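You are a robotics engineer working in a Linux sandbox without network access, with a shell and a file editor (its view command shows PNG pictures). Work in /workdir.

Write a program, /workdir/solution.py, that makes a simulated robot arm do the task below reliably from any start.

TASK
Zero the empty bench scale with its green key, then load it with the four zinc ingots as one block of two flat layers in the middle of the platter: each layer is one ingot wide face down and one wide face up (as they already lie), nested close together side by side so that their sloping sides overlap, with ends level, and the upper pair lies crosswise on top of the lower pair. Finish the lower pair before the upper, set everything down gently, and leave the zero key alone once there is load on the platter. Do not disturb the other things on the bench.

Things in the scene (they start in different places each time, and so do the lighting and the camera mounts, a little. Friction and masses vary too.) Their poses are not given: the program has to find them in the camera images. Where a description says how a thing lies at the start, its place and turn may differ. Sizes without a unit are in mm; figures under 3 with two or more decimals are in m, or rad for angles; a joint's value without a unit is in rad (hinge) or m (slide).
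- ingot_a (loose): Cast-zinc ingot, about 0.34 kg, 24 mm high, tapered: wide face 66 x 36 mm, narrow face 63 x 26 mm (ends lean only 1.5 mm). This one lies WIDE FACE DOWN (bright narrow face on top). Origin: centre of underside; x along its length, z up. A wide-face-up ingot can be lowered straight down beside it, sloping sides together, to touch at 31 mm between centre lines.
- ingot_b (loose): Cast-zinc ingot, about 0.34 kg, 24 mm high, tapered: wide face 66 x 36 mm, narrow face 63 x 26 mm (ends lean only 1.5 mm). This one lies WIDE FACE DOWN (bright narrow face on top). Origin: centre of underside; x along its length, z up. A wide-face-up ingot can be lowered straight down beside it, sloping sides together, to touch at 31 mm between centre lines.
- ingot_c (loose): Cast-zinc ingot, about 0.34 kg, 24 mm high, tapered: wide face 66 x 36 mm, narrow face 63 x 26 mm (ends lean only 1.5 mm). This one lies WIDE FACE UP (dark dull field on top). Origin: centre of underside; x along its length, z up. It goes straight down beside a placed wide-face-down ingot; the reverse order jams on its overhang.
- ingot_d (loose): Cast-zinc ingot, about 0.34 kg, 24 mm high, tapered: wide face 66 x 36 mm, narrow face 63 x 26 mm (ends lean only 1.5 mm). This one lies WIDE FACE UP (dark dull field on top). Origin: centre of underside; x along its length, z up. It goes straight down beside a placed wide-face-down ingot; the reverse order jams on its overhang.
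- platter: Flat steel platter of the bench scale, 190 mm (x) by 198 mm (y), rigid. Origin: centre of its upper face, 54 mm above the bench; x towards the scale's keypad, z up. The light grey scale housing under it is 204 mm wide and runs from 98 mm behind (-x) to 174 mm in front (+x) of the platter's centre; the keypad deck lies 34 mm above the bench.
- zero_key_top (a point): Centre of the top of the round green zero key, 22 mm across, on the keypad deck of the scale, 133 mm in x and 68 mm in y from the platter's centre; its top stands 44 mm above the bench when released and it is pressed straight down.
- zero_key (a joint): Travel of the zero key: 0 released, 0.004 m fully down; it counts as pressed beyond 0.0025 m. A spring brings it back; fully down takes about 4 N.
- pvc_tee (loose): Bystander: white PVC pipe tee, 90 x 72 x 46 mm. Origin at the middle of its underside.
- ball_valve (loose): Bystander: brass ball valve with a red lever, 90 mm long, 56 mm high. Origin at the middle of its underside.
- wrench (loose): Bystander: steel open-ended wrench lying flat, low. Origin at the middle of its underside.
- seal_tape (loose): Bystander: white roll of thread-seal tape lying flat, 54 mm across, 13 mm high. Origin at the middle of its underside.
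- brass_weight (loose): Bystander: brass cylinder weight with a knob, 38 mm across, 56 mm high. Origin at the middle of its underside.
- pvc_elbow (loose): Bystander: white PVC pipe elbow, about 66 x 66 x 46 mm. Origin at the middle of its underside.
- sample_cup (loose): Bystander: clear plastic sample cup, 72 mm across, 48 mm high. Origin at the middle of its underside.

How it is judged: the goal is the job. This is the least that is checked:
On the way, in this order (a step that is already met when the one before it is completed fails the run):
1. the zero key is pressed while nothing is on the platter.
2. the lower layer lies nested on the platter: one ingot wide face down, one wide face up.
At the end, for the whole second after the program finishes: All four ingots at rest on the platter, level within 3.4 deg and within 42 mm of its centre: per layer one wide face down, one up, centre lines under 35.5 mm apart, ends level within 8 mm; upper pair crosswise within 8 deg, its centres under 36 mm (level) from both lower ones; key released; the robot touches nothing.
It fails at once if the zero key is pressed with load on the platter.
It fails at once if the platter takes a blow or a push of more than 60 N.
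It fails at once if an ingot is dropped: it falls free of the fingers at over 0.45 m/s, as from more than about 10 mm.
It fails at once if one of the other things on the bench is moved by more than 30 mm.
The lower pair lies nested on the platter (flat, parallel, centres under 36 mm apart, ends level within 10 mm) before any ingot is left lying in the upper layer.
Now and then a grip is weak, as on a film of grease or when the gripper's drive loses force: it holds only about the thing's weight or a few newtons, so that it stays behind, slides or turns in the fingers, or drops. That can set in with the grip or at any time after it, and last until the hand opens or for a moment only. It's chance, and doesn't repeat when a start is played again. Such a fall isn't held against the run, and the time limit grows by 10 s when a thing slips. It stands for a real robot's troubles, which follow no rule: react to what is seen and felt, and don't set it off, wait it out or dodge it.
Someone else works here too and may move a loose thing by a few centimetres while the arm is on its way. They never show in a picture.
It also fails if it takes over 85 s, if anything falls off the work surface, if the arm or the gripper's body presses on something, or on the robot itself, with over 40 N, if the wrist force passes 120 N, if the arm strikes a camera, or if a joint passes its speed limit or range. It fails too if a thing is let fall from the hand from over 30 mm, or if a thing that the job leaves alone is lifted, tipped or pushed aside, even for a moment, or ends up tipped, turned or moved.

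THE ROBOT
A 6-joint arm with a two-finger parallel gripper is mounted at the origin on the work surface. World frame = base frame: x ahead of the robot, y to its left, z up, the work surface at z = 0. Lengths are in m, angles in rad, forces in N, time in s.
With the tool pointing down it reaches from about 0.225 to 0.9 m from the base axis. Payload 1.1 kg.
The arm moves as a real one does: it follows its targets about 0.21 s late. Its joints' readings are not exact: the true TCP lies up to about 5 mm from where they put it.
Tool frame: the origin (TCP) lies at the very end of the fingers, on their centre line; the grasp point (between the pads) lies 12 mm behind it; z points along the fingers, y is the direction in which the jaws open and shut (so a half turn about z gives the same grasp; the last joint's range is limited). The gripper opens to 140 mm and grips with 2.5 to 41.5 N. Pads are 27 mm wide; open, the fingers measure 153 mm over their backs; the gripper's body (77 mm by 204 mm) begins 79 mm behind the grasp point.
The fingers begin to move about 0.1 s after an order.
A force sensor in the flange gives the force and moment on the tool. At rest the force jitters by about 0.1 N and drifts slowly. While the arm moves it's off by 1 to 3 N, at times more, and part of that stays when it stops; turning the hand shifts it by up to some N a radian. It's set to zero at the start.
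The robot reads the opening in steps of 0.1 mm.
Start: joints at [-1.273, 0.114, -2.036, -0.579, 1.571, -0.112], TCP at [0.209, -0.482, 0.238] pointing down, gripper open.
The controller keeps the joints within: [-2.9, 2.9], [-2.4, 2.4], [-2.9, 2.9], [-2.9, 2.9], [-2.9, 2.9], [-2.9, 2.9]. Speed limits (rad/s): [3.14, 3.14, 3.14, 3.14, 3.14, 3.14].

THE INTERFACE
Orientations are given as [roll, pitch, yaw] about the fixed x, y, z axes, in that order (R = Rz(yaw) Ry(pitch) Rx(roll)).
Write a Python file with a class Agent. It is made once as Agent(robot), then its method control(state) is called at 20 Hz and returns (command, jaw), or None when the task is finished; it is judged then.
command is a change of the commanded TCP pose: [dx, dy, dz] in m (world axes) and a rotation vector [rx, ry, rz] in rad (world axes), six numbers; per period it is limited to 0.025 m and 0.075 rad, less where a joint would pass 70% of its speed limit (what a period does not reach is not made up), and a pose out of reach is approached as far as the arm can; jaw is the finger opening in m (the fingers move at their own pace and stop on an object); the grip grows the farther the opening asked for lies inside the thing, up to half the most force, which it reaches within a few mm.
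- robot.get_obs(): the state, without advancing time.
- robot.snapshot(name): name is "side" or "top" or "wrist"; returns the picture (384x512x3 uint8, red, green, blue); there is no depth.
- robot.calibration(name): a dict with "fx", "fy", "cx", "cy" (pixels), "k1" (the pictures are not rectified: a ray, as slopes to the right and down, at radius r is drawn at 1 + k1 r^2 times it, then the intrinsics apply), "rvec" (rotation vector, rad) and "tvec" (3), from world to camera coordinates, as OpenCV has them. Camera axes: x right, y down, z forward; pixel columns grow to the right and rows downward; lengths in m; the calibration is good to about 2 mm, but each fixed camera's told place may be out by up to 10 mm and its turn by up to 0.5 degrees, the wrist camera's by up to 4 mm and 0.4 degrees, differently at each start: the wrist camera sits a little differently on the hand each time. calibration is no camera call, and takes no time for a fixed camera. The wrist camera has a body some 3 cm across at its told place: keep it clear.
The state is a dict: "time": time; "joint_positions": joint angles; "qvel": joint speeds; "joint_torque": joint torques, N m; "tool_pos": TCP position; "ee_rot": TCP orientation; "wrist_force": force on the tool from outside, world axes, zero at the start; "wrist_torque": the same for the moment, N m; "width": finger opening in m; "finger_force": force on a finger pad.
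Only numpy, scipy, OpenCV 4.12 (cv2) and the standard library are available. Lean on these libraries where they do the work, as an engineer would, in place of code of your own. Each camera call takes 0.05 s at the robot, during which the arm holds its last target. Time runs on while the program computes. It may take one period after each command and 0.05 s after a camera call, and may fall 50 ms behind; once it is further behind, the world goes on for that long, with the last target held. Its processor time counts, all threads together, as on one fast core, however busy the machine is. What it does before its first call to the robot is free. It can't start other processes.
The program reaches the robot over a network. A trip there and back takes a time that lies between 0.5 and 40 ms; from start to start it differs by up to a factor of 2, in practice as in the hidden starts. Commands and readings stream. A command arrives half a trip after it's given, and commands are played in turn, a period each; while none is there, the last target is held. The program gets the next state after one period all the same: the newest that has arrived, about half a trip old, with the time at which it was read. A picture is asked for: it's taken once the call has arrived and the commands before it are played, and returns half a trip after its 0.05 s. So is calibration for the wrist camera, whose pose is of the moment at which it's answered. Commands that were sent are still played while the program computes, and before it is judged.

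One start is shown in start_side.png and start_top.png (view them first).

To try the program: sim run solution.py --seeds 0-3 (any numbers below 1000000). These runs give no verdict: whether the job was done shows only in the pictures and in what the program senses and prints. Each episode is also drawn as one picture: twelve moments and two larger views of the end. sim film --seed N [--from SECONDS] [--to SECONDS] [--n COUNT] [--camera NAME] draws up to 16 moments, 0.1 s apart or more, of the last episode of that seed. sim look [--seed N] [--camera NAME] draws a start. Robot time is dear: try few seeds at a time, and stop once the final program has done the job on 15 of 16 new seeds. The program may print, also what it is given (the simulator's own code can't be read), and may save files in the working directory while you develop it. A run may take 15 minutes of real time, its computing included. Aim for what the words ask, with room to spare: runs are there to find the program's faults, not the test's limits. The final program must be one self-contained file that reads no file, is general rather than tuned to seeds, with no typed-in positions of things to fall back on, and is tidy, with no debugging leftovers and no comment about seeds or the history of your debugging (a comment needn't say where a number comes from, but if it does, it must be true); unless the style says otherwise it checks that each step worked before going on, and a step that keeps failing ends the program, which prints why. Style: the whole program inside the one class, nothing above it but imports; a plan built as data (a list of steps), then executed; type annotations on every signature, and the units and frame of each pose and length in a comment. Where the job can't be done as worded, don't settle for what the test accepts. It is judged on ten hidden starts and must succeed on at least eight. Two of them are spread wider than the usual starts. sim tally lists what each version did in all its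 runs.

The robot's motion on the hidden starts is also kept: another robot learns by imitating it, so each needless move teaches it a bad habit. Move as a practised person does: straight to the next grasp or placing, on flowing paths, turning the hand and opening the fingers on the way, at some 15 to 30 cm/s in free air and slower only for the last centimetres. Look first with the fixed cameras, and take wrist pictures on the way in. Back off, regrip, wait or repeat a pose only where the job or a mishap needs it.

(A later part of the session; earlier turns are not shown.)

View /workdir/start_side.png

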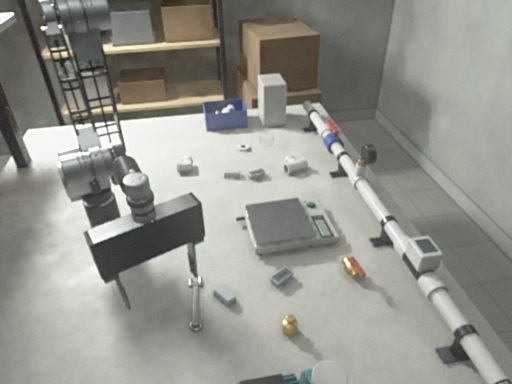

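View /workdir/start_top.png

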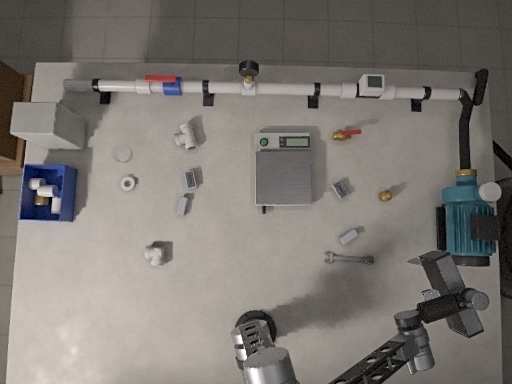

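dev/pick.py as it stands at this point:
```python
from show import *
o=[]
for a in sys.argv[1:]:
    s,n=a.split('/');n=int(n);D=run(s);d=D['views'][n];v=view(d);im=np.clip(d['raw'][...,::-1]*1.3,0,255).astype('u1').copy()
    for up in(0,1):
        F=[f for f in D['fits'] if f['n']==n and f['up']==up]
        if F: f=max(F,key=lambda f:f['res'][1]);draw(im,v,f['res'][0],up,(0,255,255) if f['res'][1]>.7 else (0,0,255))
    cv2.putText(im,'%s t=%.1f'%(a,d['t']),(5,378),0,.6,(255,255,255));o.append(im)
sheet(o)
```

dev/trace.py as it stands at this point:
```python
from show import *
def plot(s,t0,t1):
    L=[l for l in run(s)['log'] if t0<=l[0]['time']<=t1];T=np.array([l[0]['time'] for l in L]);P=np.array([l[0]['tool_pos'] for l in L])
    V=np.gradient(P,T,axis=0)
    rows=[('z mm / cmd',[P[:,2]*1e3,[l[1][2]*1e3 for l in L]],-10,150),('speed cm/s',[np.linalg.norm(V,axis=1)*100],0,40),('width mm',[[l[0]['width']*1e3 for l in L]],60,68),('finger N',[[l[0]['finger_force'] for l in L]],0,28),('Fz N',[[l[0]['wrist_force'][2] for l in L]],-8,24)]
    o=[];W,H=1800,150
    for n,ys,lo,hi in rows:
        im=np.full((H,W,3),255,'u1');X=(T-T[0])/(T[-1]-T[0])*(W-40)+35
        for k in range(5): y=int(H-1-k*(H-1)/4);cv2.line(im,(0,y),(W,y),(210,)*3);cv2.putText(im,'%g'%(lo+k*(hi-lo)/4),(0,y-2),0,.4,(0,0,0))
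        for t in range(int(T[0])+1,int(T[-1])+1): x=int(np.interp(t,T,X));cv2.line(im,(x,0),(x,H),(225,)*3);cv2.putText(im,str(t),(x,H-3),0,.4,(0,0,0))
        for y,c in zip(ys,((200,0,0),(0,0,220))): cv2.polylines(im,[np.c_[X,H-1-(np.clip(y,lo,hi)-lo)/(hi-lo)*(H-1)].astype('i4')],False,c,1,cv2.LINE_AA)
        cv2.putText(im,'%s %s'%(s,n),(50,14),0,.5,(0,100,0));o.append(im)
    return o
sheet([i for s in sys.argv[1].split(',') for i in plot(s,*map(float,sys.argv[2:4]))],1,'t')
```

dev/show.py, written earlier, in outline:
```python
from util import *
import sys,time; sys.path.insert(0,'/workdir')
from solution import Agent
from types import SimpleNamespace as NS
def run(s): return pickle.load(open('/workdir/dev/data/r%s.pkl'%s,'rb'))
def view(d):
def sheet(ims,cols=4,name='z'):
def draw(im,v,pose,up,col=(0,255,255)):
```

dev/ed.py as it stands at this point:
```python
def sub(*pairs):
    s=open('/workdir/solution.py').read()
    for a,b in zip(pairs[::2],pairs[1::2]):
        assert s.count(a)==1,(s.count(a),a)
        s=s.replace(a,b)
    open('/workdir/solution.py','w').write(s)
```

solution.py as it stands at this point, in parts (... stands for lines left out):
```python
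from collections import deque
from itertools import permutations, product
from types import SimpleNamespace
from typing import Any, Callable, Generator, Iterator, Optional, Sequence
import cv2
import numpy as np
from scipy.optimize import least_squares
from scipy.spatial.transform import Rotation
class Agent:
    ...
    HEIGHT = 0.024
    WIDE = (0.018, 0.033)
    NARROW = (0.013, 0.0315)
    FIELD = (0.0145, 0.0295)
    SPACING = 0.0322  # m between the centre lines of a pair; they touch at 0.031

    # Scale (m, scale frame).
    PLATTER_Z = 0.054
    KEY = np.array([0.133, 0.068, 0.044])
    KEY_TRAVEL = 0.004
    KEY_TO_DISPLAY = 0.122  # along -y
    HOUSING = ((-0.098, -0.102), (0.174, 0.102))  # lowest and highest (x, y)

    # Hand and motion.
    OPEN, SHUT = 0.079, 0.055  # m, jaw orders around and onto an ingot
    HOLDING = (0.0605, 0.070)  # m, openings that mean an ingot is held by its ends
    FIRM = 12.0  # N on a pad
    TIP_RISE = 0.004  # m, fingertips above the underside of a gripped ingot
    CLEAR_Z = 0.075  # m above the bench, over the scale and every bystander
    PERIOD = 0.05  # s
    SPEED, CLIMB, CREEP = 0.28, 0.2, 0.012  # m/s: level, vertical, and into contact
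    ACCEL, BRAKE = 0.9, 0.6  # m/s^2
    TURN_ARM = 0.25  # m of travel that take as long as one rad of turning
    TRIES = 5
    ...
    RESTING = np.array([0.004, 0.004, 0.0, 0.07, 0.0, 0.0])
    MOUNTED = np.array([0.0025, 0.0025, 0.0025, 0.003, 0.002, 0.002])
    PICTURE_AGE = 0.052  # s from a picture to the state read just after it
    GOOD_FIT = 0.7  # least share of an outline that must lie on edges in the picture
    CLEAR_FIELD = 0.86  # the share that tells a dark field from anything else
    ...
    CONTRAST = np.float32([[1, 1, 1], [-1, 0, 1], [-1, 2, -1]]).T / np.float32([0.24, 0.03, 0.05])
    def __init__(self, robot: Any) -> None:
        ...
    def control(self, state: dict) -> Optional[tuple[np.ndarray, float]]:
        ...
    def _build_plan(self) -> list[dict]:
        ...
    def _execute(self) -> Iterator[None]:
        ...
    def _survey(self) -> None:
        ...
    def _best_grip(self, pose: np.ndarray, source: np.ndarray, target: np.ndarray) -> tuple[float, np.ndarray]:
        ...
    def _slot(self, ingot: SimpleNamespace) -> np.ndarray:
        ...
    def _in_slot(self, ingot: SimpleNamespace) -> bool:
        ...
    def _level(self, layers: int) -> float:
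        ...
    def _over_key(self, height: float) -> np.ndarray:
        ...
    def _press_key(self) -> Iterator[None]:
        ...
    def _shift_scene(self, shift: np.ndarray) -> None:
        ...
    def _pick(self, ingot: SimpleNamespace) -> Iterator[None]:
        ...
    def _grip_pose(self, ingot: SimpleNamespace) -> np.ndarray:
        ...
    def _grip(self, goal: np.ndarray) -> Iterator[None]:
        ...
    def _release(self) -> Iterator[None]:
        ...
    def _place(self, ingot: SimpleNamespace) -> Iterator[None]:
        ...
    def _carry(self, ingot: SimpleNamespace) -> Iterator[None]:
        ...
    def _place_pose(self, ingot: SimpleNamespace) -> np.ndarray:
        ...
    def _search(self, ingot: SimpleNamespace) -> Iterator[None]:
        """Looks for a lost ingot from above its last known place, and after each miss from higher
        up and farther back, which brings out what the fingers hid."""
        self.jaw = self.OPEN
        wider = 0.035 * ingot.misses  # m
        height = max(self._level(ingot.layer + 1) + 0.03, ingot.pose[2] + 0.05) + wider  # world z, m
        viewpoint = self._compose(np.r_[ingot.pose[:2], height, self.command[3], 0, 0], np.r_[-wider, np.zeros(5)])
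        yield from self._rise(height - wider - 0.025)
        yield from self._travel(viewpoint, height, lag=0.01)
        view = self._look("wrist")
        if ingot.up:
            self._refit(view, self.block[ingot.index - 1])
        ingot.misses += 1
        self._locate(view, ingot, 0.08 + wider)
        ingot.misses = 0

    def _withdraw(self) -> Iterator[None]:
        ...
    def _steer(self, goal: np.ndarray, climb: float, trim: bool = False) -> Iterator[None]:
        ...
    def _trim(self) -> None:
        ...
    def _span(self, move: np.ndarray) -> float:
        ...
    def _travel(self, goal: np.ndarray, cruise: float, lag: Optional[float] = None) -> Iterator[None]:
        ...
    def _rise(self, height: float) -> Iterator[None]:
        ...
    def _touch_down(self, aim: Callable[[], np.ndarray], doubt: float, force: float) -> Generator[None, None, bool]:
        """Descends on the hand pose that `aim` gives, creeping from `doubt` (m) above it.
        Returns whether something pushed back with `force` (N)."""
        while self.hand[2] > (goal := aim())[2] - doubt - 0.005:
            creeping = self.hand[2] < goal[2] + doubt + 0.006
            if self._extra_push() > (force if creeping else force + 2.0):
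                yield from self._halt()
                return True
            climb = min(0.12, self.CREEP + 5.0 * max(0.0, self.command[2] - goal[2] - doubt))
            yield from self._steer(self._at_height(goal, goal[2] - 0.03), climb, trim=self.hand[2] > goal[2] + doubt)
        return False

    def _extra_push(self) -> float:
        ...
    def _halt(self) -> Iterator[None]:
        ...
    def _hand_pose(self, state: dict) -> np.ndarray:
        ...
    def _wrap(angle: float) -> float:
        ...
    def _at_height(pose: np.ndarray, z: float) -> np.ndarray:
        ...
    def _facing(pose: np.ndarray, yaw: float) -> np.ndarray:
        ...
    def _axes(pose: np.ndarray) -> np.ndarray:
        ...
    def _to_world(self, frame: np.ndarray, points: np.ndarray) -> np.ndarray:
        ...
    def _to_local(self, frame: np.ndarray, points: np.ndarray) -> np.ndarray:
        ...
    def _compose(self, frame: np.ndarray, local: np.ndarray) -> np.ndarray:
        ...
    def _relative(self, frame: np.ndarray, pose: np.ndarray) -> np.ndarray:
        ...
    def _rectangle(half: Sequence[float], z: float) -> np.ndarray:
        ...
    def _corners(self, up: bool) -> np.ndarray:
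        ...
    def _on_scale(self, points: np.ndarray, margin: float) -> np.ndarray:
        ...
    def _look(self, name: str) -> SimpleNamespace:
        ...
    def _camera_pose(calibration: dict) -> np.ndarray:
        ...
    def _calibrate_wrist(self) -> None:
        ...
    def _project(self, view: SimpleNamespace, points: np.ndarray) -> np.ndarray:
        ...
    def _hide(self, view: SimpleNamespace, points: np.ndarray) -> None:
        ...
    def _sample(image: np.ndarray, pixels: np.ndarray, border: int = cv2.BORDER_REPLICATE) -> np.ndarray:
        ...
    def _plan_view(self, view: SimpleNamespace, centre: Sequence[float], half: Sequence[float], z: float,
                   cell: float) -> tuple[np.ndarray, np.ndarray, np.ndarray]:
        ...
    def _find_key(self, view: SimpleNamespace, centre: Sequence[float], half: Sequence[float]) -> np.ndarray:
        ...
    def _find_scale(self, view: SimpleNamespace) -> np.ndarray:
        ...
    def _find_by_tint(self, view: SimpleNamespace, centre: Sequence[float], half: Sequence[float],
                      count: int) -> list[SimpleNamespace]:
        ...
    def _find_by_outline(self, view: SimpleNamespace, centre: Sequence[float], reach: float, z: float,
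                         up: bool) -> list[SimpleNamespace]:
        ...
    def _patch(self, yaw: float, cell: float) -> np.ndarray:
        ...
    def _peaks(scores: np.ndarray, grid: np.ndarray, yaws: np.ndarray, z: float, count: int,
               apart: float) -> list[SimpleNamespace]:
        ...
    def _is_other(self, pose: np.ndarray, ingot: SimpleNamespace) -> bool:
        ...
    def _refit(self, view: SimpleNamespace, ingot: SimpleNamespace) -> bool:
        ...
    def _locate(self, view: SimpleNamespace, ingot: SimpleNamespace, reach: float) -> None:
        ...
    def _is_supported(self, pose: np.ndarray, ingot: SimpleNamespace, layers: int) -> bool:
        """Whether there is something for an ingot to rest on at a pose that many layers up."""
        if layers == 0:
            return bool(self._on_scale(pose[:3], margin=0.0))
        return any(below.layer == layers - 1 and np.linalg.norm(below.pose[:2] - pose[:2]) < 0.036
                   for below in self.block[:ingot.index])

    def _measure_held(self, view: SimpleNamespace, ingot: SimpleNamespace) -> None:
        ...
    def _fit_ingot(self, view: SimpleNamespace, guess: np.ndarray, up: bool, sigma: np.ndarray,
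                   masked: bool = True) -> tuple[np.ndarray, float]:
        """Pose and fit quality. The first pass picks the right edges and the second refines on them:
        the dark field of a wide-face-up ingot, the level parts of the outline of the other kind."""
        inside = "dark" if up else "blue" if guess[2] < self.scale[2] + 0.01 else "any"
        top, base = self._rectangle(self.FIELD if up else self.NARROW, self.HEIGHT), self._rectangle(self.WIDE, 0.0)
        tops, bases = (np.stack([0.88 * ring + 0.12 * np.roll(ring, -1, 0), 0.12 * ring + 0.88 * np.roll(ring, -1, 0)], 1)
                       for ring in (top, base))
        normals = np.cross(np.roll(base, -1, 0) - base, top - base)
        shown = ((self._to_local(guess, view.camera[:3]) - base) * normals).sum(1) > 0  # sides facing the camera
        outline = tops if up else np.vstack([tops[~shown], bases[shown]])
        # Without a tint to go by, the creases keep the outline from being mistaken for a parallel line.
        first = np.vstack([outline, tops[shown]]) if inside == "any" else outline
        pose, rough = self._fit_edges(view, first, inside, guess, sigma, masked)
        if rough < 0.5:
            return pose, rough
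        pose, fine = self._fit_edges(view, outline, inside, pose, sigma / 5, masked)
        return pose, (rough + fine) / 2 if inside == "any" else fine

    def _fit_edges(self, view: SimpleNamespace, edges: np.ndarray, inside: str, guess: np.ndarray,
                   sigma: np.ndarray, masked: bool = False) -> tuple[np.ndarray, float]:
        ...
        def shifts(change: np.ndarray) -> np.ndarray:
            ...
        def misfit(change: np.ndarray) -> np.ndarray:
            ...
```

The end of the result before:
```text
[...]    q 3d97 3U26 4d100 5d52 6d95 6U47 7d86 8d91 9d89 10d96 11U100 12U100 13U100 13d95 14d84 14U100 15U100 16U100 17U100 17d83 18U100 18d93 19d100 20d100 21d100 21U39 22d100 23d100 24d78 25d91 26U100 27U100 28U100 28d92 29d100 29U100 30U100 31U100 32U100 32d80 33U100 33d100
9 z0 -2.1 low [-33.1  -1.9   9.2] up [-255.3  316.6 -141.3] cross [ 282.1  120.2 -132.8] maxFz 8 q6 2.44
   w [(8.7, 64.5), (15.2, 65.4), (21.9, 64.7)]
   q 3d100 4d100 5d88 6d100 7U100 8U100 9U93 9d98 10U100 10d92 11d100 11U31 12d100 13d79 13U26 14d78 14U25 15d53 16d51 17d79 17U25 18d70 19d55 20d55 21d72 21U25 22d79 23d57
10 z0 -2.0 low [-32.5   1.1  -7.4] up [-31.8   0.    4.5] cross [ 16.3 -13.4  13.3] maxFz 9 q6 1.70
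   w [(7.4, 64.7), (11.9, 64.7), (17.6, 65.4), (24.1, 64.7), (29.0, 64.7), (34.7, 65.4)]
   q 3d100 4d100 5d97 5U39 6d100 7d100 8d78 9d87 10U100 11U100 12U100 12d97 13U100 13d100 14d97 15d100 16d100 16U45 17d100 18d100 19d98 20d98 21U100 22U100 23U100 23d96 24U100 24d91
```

```bash
cd /workdir/dev; python3 pick.py 9/13 9/14 9/15 9/17 9/22 8/14 8/18 8/29; for s in 8 9 10; do cp data/r$s.pkl data/rj$s.pkl; done; python3 trace.py 8 0 99; python3 -c "
from show import *
fits(8)" | grep -E '^(13|14|28|29) ' | grep -E 'q(1|0.[89])'| cut -c1-150
```

View /workdir/pics/z.png

View /workdir/pics/t.png

```text
13 18.5 U [442.4 -20.   97.8 132.2] q1.00 d [-0.2 -0.4 -0.   1.   0.  -0. ] hand [ 0.1 -0.4 -5.4  1.1]
13 18.5 D [478.1  -3.5  52.1 146.6] q0.95 d [ 0.2  0.8  0.  12.5  0.   0. ] hand [ 37.8  11.3 -51.   15.5]
14 19.6 D [481.9  -3.1  52.1 159.4] q0.85 d [ 3.9  0.2  0.  19.   0.   0. ] hand [ 34.1   0.3 -67.2  18.2]
14 19.6 U [443.1 -18.5  52.1 110.2] q1.00 d [-0.1 -0.1  0.   5.5  0.   0. ] hand [ -6.5  -9.4 -67.1 -31. ]
14 19.6 U [443.2 -18.5  52.1 110. ] q1.00 d [-8.   0.7  0.   5.3  0.   0. ] hand [ -6.5  -9.4 -67.1 -31.2]
28 37.6 U [  470.     -0.2   123.7 -1444.4] q1.00 d [-0.7 -0.5  0.  -0.2 -0.  -0. ] hand [-0.6 -0.5 -5.2 -0.5]
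28 37.6 D [  472.6   -21.6    76.1 -1404.1] q0.93 d [ 0.4 -0.4  0.   7.7  0.   0. ] hand [ 20.9  -0.7 -52.9  39.8]
29 38.8 D [  473.    -21.7    76.1 -1409.1] q1.00 d [ 0.4  0.2  0.  -1.1  0.   0. ] hand [ 31.7  -0.9 -65.3  -1.7]
29 38.8 U [  482.3    15.2    76.1 -1476.6] q1.00 d [ -0.4   0.4   0.  -10.6   0.    0. ] hand [ -3.2  14.2 -65.3 -69.3]
```

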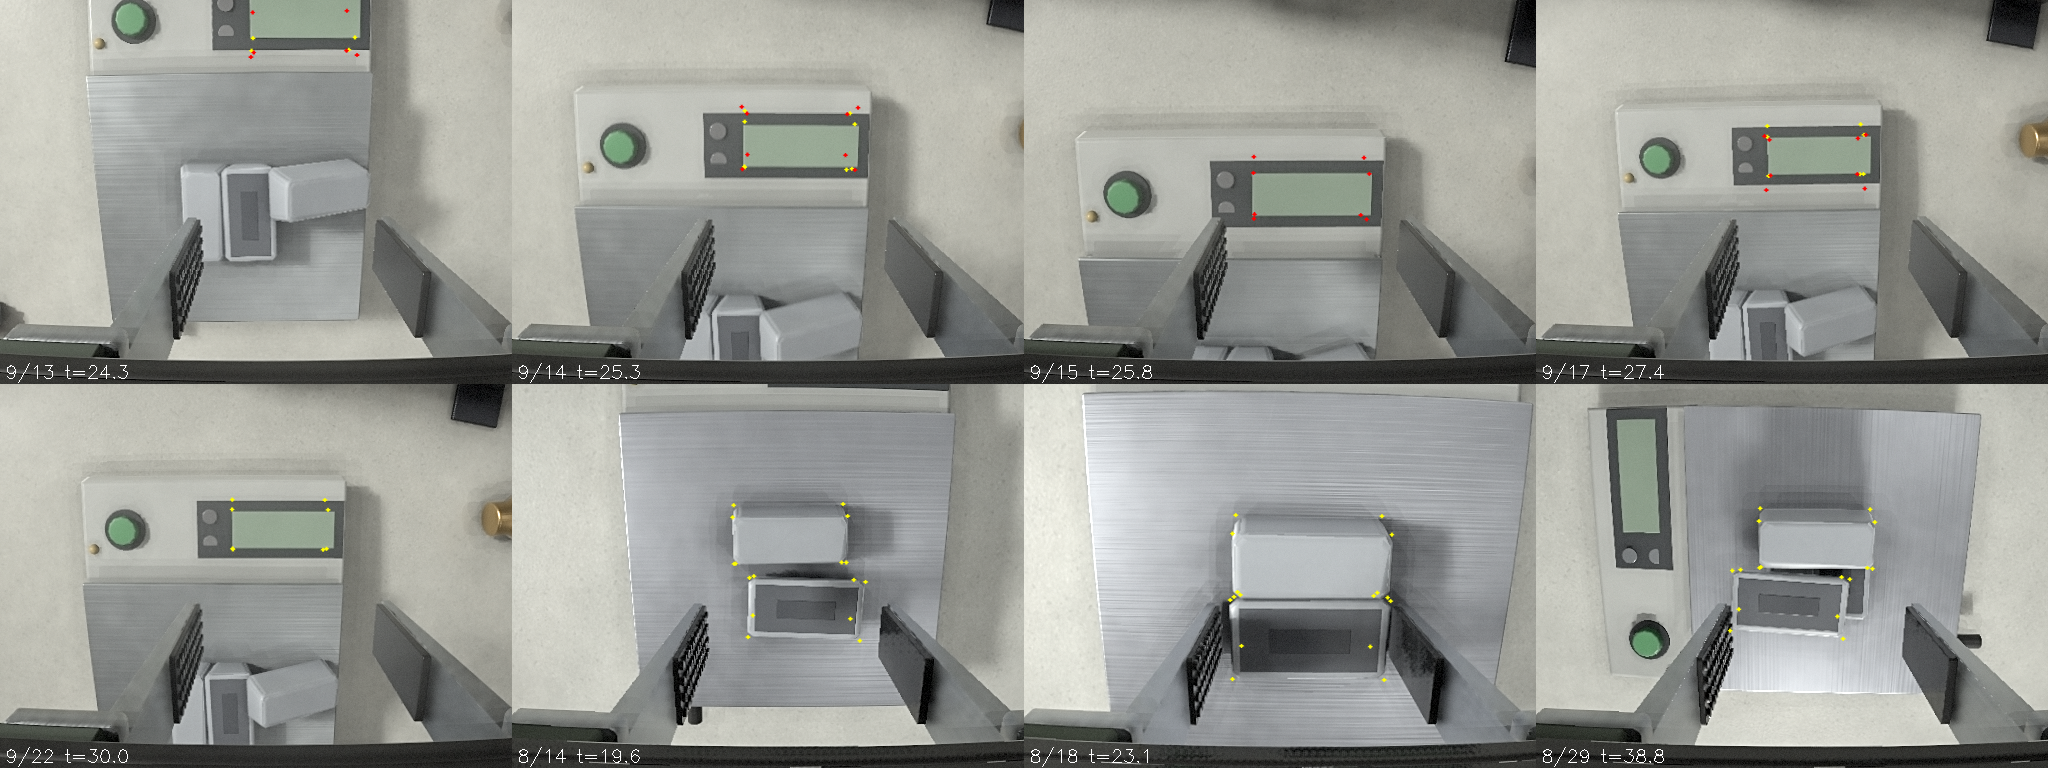

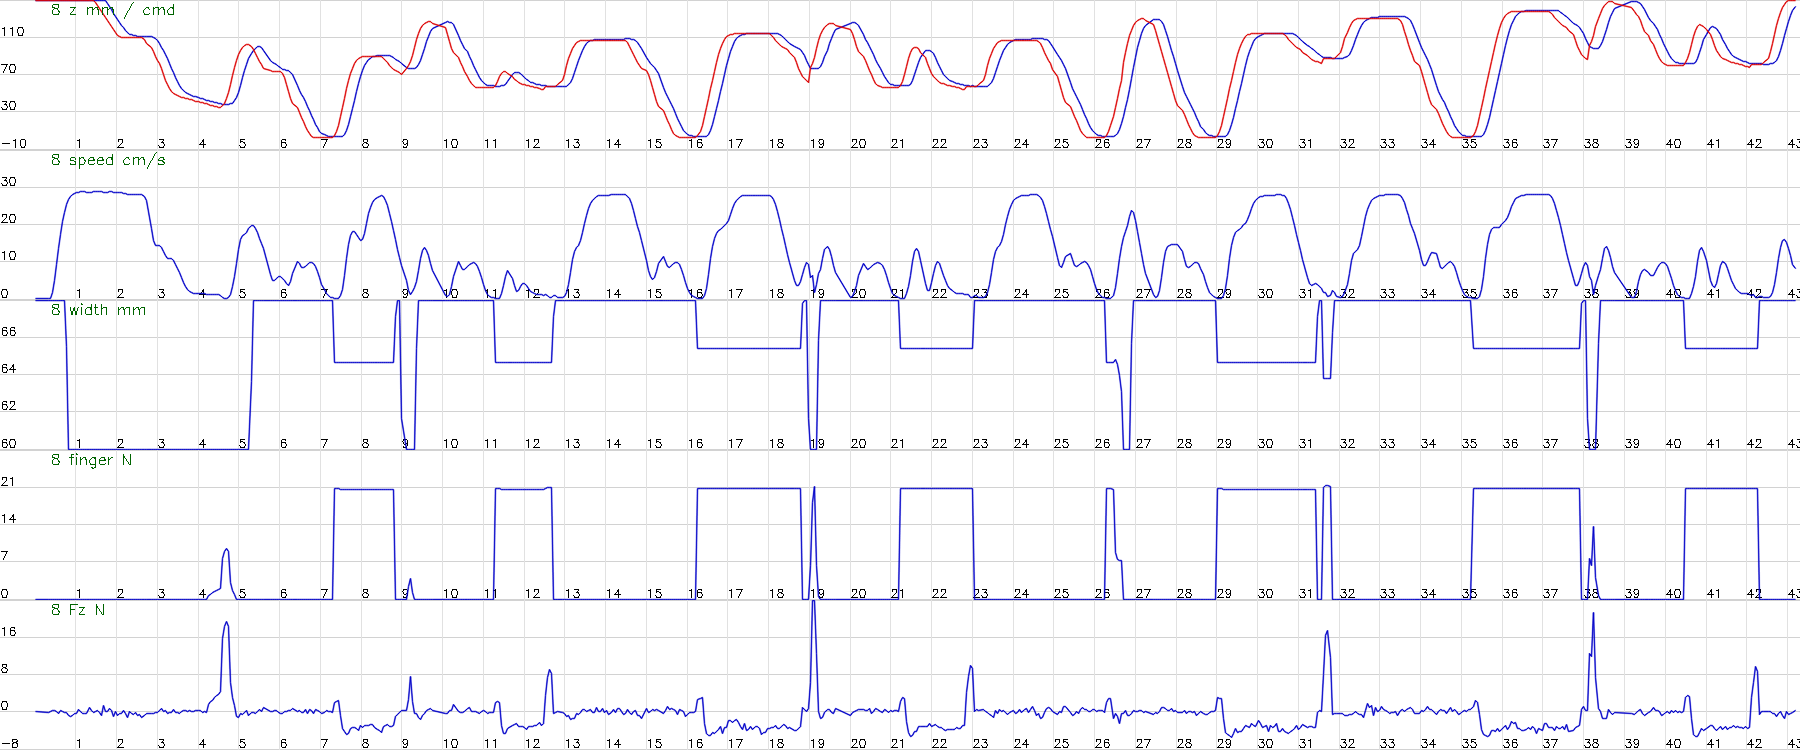

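```bash
cd /workdir/dev; python3 - <<'E'
from ed import sub
sub("            return bool(self._on_scale(pose[:3], margin=0.0))","            return bool(np.all(abs(self._to_local(self.scale, pose[:3])[:2]) < self.PLATTER))",
"    PLATTER_Z = 0.054\n","    PLATTER = (0.095, 0.099)  # half sizes in x and y\n    PLATTER_Z = 0.054\n",
"""        height = max(self._level(ingot.layer + 1) + 0.03, ingot.pose[2] + 0.05) + wider  # world z, m
""","""        layers = ingot.layer + 1 if self._on_scale(ingot.pose[:3], margin=0.02) else 0
        height = max(self._level(layers) + 0.04 + wider, self.command[2])  # world z, m
""",
"        yield from self._rise(height - wider - 0.025)\n","        yield from self._rise(self._level(layers) + 0.01)\n",
"min(0.12, self.CREEP","min(0.09, self.CREEP",
"""        tops, bases = (np.stack([0.88 * ring + 0.12 * np.roll(ring, -1, 0), 0.12 * ring + 0.88 * np.roll(ring, -1, 0)], 1)
                       for ring in (top, base))
""","""        inset = np.array([[0.12], [0.88]])  # shares of an edge's length: leaves out the chamfered corners
        tops, bases = (ring[:, None] + inset * (np.roll(ring, -1, 0) - ring)[:, None] for ring in (top, base))
""")
E
awk 'length>120' ../solution.py; sed -n 1,330p ../solution.py
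```

```text
        profile = np.mean([self._sample(view.image, lines + side * tangents[:, None]) for side in (-3, -1, 1, 3)], axis=0)
from collections import deque
from itertools import permutations, product
from types import SimpleNamespace
from typing import Any, Callable, Generator, Iterator, Optional, Sequence

import cv2
import numpy as np
from scipy.optimize import least_squares
from scipy.spatial.transform import Rotation


class Agent:
    """Zeroes the bench scale, then stacks four ingots on it as two nested, crosswise pairs.

    Units are m, rad, s and N unless a comment says px. A pose is [x, y, z, yaw, pitch, roll],
    in the world frame as the arm's readings have it unless a comment names another frame.
    Hand frame:  origin at the TCP, x towards the wrist camera, y along the jaws, z up the fingers.
    Ingot frame: origin at the centre of the underside, x across, y along its length, z up.
    Scale frame: origin on the bench under the platter's centre, x towards the keypad, z up.
    Ingots are gripped by their ends, which leaves the sloping sides free to nest.
    Actions are generators that yield once a period, and raise RuntimeError when a check fails.
    """

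    # Ingot (m, ingot frame); the faces and the dark field are half sizes in x and y.
    HEIGHT = 0.024
    WIDE = (0.018, 0.033)
    NARROW = (0.013, 0.0315)
    FIELD = (0.0145, 0.0295)
    SPACING = 0.0322  # m between the centre lines of a pair; they touch at 0.031

    # Scale (m, scale frame).
    PLATTER = (0.095, 0.099)  # half sizes in x and y
    PLATTER_Z = 0.054
    KEY = np.array([0.133, 0.068, 0.044])
    KEY_TRAVEL = 0.004
    KEY_TO_DISPLAY = 0.122  # along -y
    HOUSING = ((-0.098, -0.102), (0.174, 0.102))  # lowest and highest (x, y)

    # Hand and motion.
    OPEN, SHUT = 0.079, 0.055  # m, jaw orders around and onto an ingot
    HOLDING = (0.0605, 0.070)  # m, openings that mean an ingot is held by its ends
    FIRM = 12.0  # N on a pad
    TIP_RISE = 0.004  # m, fingertips above the underside of a gripped ingot
    CLEAR_Z = 0.075  # m above the bench, over the scale and every bystander
    PERIOD = 0.05  # s
    SPEED, CLIMB, CREEP = 0.28, 0.2, 0.012  # m/s: level, vertical, and into contact
    ACCEL, BRAKE = 0.9, 0.6  # m/s^2
    TURN_ARM = 0.25  # m of travel that take as long as one rad of turning
    TRIES = 5

    # Standard deviations (m and rad, ordered as a pose) of the guess that a fit starts from.
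    RESTING = np.array([0.004, 0.004, 0.0, 0.07, 0.0, 0.0])
    MOUNTED = np.array([0.0025, 0.0025, 0.0025, 0.003, 0.002, 0.002])
    PICTURE_AGE = 0.052  # s from a picture to the state read just after it
    GOOD_FIT = 0.7  # least share of an outline that must lie on edges in the picture
    CLEAR_FIELD = 0.86  # the share that tells a dark field from anything else

    # From log RGB to brightness and two tints, each in units of a clearly visible step.
    CONTRAST = np.float32([[1, 1, 1], [-1, 0, 1], [-1, 2, -1]]).T / np.float32([0.24, 0.03, 0.05])

    def __init__(self, robot: Any) -> None:
        cv2.setNumThreads(1)
        self.robot = robot
        self.state: dict = {}
        self.hand = np.zeros(6)  # hand pose as read
        self.command: Optional[np.ndarray] = None  # hand pose as ordered; it always points down
        self.velocity = np.zeros(6)  # of the command, m/s and rad/s
        self.offset = np.zeros(6)  # steady part of reading minus command, m and rad
        self.jaw = 0.14  # m
        self.history: deque = deque(maxlen=30)
        self.lens: dict = {}  # wrist camera intrinsics, px
        self.mount = np.zeros(6)  # wrist camera pose, hand frame
        self.scale = np.zeros(6)  # scale pose; its z is the bench height as the arm reads it
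        self.block: list[SimpleNamespace] = []  # the ingots, in loading order
        self.held: Optional[np.ndarray] = None  # pose of the gripped ingot, hand frame
        self.leeway = 0.0  # m, extra room given to a held ingot that has jammed
        self.program = self._execute()

    def control(self, state: dict) -> Optional[tuple[np.ndarray, float]]:
        self.state = state
        self.hand = self._hand_pose(state)
        if self.command is None:
            self.command = np.r_[self.hand[:4], 0.0, 0.0]
        before = self.command.copy()
        self.history.append(SimpleNamespace(time=state["time"], command=before, hand=self.hand,
                                            push=state["wrist_force"][2]))
        try:
            next(self.program)
        except StopIteration:
            return None
        step = self.command - before
        return np.r_[step[:3], 0.0, 0.0, step[3]], self.jaw

    # ------------------------------------------------------------------ the plan

    def _build_plan(self) -> list[dict]:
        """The job as a list of steps; "back" is how many steps to go back after a failure."""
        plan = [dict(name="zero the scale", action=self._press_key, args=(), back=0)]
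        for ingot in self.block:
            label = f"{'upper' if ingot.layer else 'lower'} ingot, wide face {'up' if ingot.up else 'down'}"
            plan.append(dict(name=f"pick {label}", action=self._pick, args=(ingot,), back=0))
            plan.append(dict(name=f"place {label}", action=self._place, args=(ingot,), back=1))
        plan.append(dict(name="withdraw", action=self._withdraw, args=(), back=0))
        return plan

    def _execute(self) -> Iterator[None]:
        for _ in range(self.TRIES):
            try:
                self._survey()
                break
            except RuntimeError as trouble:
                print(f"survey: {trouble}")
        else:
            print("Stopped: the survey keeps failing.")
            return
        plan = self._build_plan()
        failures = [0] * len(plan)
        index = 0
        while index < len(plan):
            step = plan[index]
            try:
                yield from step["action"](*step["args"])
                index += 1
            except RuntimeError as trouble:
                print(f"{self.state['time']:.1f} s, {step['name']}: {trouble}")
                failures[index] += 1
                if failures[index] == self.TRIES:
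                    print(f"Stopped: '{step['name']}' keeps failing: {trouble}.")
                    return
                index -= step["back"]
        spacings = [abs(self._relative(self.block[i].pose, self.block[i + 1].pose)[0]) for i in (0, 2)]
        print(f"Done: centre lines {spacings[0] * 1e3:.1f} mm apart below, {spacings[1] * 1e3:.1f} mm above.")

    def _survey(self) -> None:
        """Finds everything with the top camera and picks the order with the least travel and turning."""
        view = self._look("top")
        self._calibrate_wrist()
        self.scale = self._find_scale(view)
        # The free bench in front of the arm: centre and half size, m, world x and y.
        found = sorted(self._find_by_tint(view, (0.49, 0.0), (0.3, 0.56), 4), key=lambda blob: blob.shade)
        scores = [blob.score for blob in found]
        if min(scores) < 0.4 * max(scores) or found[2].shade - found[1].shade < 0.08:
            raise RuntimeError("two ingots of each kind are not in view")
        start = self._over_key(self.CLEAR_Z)
        options = []
        for ups, downs, quarters in product(permutations(found[:2]), permutations(found[2:]),
                                            ((0, 1), (0, -1), (1, 0), (-1, 0))):
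            block, cost, here = [], 0.0, start
            for index, blob in enumerate((downs[0], ups[0], downs[1], ups[1])):
                there = self.scale + [0, 0, 0, quarters[index // 2] * np.pi / 2, 0, 0]
                cost += self._best_grip(blob.pose, here, there)[0]
                block.append(SimpleNamespace(index=index, layer=index // 2, up=index % 2 == 1,
                                             pose=blob.pose.copy(), place_yaw=there[3], lost=False, misses=0))
                here = there
            options.append((cost, block))
        self.block = min(options, key=lambda option: option[0])[1]

    def _best_grip(self, pose: np.ndarray, source: np.ndarray, target: np.ndarray) -> tuple[float, np.ndarray]:
        """Cost (m) and pose of the ingot's half turn that best suits a trip source, ingot, target."""
        neutral = np.arctan2(pose[1], pose[0]) - 0.12  # rad, hand yaw with the last joint near zero
        options = []
        for yaw in (neutral - 1.05, neutral + 1.05):  # keeps the last joint within about 2.6 rad
            grip = self._facing(pose, yaw)
            options.append((sum(self._span(leg) + 0.05 * abs(leg[3]) for leg in (grip - source, target - grip)), grip))
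        return min(options, key=lambda option: option[0])

    def _slot(self, ingot: SimpleNamespace) -> np.ndarray:
        """Pose where an ingot belongs, going by where the ones before it lie."""
        if ingot.up:
            neighbour = self._facing(self.block[ingot.index - 1].pose, ingot.place_yaw)
            slot = self._compose(neighbour, np.r_[-self.SPACING, np.zeros(5)])
        else:
            centre = np.r_[self.scale[:3], ingot.place_yaw, 0, 0]
            if ingot.layer:
                crosswise = [below.pose + [0, 0, 0, np.pi / 2, 0, 0] for below in self.block[:2]]
                centre = np.mean([self._facing(pose, ingot.place_yaw) for pose in crosswise], axis=0)
            slot = self._compose(centre, np.r_[self.SPACING / 2, np.zeros(5)])
        return np.r_[slot[:2], self._level(ingot.layer), slot[3], 0, 0]

    def _in_slot(self, ingot: SimpleNamespace) -> bool:
        slot = self._slot(ingot)
        error = self._relative(slot, self._facing(ingot.pose, slot[3]))
        # Allowed error in the slot's frame: x and y in m, yaw in rad.
        across, along, yaw = ((0.002, 0.004, 0.05) if ingot.up else
                              (0.005, 0.005, 0.06) if ingot.layer else (0.01, 0.01, 0.15))
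        return bool(np.all(abs(error) < [across, along, 0.004, yaw, 0.05, 0.05]))

    def _level(self, layers: int) -> float:
        """World z (m) on top of that many layers on the platter."""
        return self.scale[2] + self.PLATTER_Z + layers * self.HEIGHT

    def _over_key(self, height: float) -> np.ndarray:
        """Hand pose over the zero key, at a height (m) above the bench."""
        return self._compose(self.scale, np.r_[self.KEY[:2], height, 0, 0, 0])

    # ------------------------------------------------------------------ actions

    def _press_key(self) -> Iterator[None]:
        """Presses the key with shut fingers; its end stop also gives the bench height."""
        self.jaw = 0.0
        yield from self._rise(0.06)
        yield from self._travel(self._over_key(self.CLEAR_Z), 0.11, lag=0.09)
        view = self._look("wrist")
        expected = self._over_key(0.0)[:2]
        shift = self._find_key(view, expected, (0.05, 0.05)) - expected
        self._shift_scene(np.r_[shift, 0.0])
        yield from self._travel(self._over_key(self.CLEAR_Z), 0.11)
        bottom = self._over_key(self.KEY[2] - self.KEY_TRAVEL)
        if not (yield from self._touch_down(lambda: bottom, doubt=0.006, force=6.5)):
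            raise RuntimeError("the key's end stop was not felt")
        spring, free = ([past.push for past in self.history if low < past.hand[2] - self.hand[2] < high]
                        for low, high in ((0.0003, 0.003), (0.005, 0.02)))  # m above the stop
        if not spring or not free or np.median(spring) - np.median(free) < 1.0:
            raise RuntimeError("the key's spring was not felt")
        self._shift_scene(np.r_[0.0, 0.0, self.hand[2] - bottom[2]])

    def _shift_scene(self, shift: np.ndarray) -> None:
        """Corrects all that the top camera found by a shift (m, world)."""
        for pose in [self.scale] + [ingot.pose for ingot in self.block]:
            pose[:3] += shift

    def _pick(self, ingot: SimpleNamespace) -> Iterator[None]:
        if self.held is not None:
            return
        if ingot.lost:
            yield from self._search(ingot)
            if self._in_slot(ingot):
                return
        stack = self._level(ingot.layer + ingot.up)
        ingot.pose = self._best_grip(ingot.pose, self.command, self._slot(ingot))[1]
        hover = max(self.scale[2] + self.CLEAR_Z, ingot.pose[2] + 0.055)  # world z, m
        yield from self._rise(stack + 0.002 if self._on_scale(self.command[:3], margin=0.0) else hover - 0.015)
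        self.jaw = self.OPEN
        yield from self._travel(self._at_height(ingot.pose, hover), max(stack, hover) + 0.03, lag=0.03)
        self._locate(self._look("wrist"), ingot, 0.06)
        yield from self._travel(self._at_height(ingot.pose, hover), hover)
        while self.command[2] > ingot.pose[2] + 0.05:
            yield from self._steer(self._grip_pose(ingot), 0.15, trim=True)
        aimed = ingot.pose
        self._locate(self._look("wrist"), ingot, 0.06)
        if np.linalg.norm(ingot.pose[:2] - aimed[:2]) > 0.008:
            raise RuntimeError("the ingot moved")
        goal = self._grip_pose(ingot)
        while self.hand[2] > goal[2] + 0.004:
            if self._extra_push() > 7.0:
                yield from self._halt()
                raise RuntimeError("the fingers met something on the way down")
            yield from self._steer(goal, 0.1, trim=True)
        yield from self._grip(goal)
        self.held = self._relative(self.hand, ingot.pose) * [1, 0, 1, 1, 0, 0]
        self.leeway = 0.0

    def _grip_pose(self, ingot: SimpleNamespace) -> np.ndarray:
        return self._compose(ingot.pose, np.r_[0, 0, self.TIP_RISE, 0, 0, 0])

    def _grip(self, goal: np.ndarray) -> Iterator[None]:
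        """Closes the fingers at a hand pose, and once more if the grip feels wrong."""
        for _ in range(2):
            self.jaw = self.SHUT
            for _ in range(14):
                yield from self._steer(goal, 0.1)
                if self.state["finger_force"] > self.FIRM and self.HOLDING[0] < self.state["width"] < self.HOLDING[1]:
                    return
            yield from self._release()
        raise RuntimeError("no firm grip")

    def _release(self) -> Iterator[None]:
        self.held, self.jaw = None, self.OPEN
        for _ in range(20):
            yield
            if self.state["width"] > self.OPEN - 0.004:
                return
        raise RuntimeError("the fingers do not open")

    def _place(self, ingot: SimpleNamespace) -> Iterator[None]:
        if self.held is None:
            return
        width = self.state["width"]
        for _ in self._carry(ingot):
            if self.state["width"] < self.HOLDING[0]:
                self.held, ingot.lost = None, True
                if self.velocity[2] < 0 and self._span(self.velocity) < 0.05:
                    yield from self._halt()
                raise RuntimeError("the ingot slipped out of the fingers")
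            if not ingot.up and self.state["finger_force"] > self.FIRM:
                # The fingertips close in on the leaning ends as this kind slides down between them.
                self.held[2] += (self.state["width"] - width) / 2 * self.HEIGHT / (self.WIDE[1] - self.NARROW[1])
                width = self.state["width"]
            ingot.pose = self._compose(self.hand, self.held)
            yield
        yield from self._release()
        view = self._look("wrist")
        ingot.pose[2], ingot.pose[4:] = self._level(ingot.layer), 0.0
        ingot.lost = not self._refit(view, ingot)
        if ingot.up:
            self._hide(view, self._to_world(ingot.pose, self._rectangle(np.subtract(self.WIDE, 0.001), self.HEIGHT)))
            self._refit(view, self.block[ingot.index - 1])
        if ingot.lost or not self._in_slot(ingot):
            raise RuntimeError("the ingot does not lie where it belongs")

    def _carry(self, ingot: SimpleNamespace) -> Iterator[None]:
        """Brings the held ingot over its slot, aims by a picture of both, and sets it down."""
        stack = self._level(ingot.layer + ingot.up) - self.held[2]  # world z (m) of the hand, ingot on the stack
        yield from self._rise(max(self._level(0) - self.held[2], stack - 0.025, min(stack, self.hand[2] + 0.03)))
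        yield from self._travel(self._at_height(self._place_pose(ingot), stack + 0.015), stack + 0.032, lag=0.016)
        view = self._look("wrist")
        self._measure_held(view, ingot)
        if ingot.up:
            neighbour = self.block[ingot.index - 1]
            self._hide(view, self._to_world(self._compose(view.hand, self.held), self._corners(ingot.up)))
            before = neighbour.pose
            self._locate(view, neighbour, 0.05)
            if self._span(neighbour.pose - before) < 0.004:  # it has not moved, so both sightings count
                neighbour.pose = (neighbour.pose + before) / 2
        goal = self._place_pose(ingot)
        if self._span(goal - self.offset - self.command) > 0.012:
            hover = goal[2] + self.HEIGHT * ingot.up + 0.012
            yield from self._travel(self._at_height(goal, hover), hover)
        if not (yield from self._touch_down(lambda: self._place_pose(ingot), doubt=0.002, force=5.0)):
            raise RuntimeError("nothing was felt under the ingot")
        # A little too high is an ingot that turned in the fingers: it rests on an edge and will settle.
        if self.hand[2] > self._place_pose(ingot)[2] + 0.009:
            self._measure_held(self._look("wrist"), ingot)
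            if self.hand[2] > self._place_pose(ingot)[2] + 0.009 + self.leeway / 2:
                self.leeway = min(self.leeway + 0.005, 0.01)
                yield from self._rise(stack + 0.01)
                raise RuntimeError("the ingot came to rest too high")

    def _place_pose(self, ingot: SimpleNamespace) -> np.ndarray:
        """Hand pose that puts the held ingot in its slot."""
```

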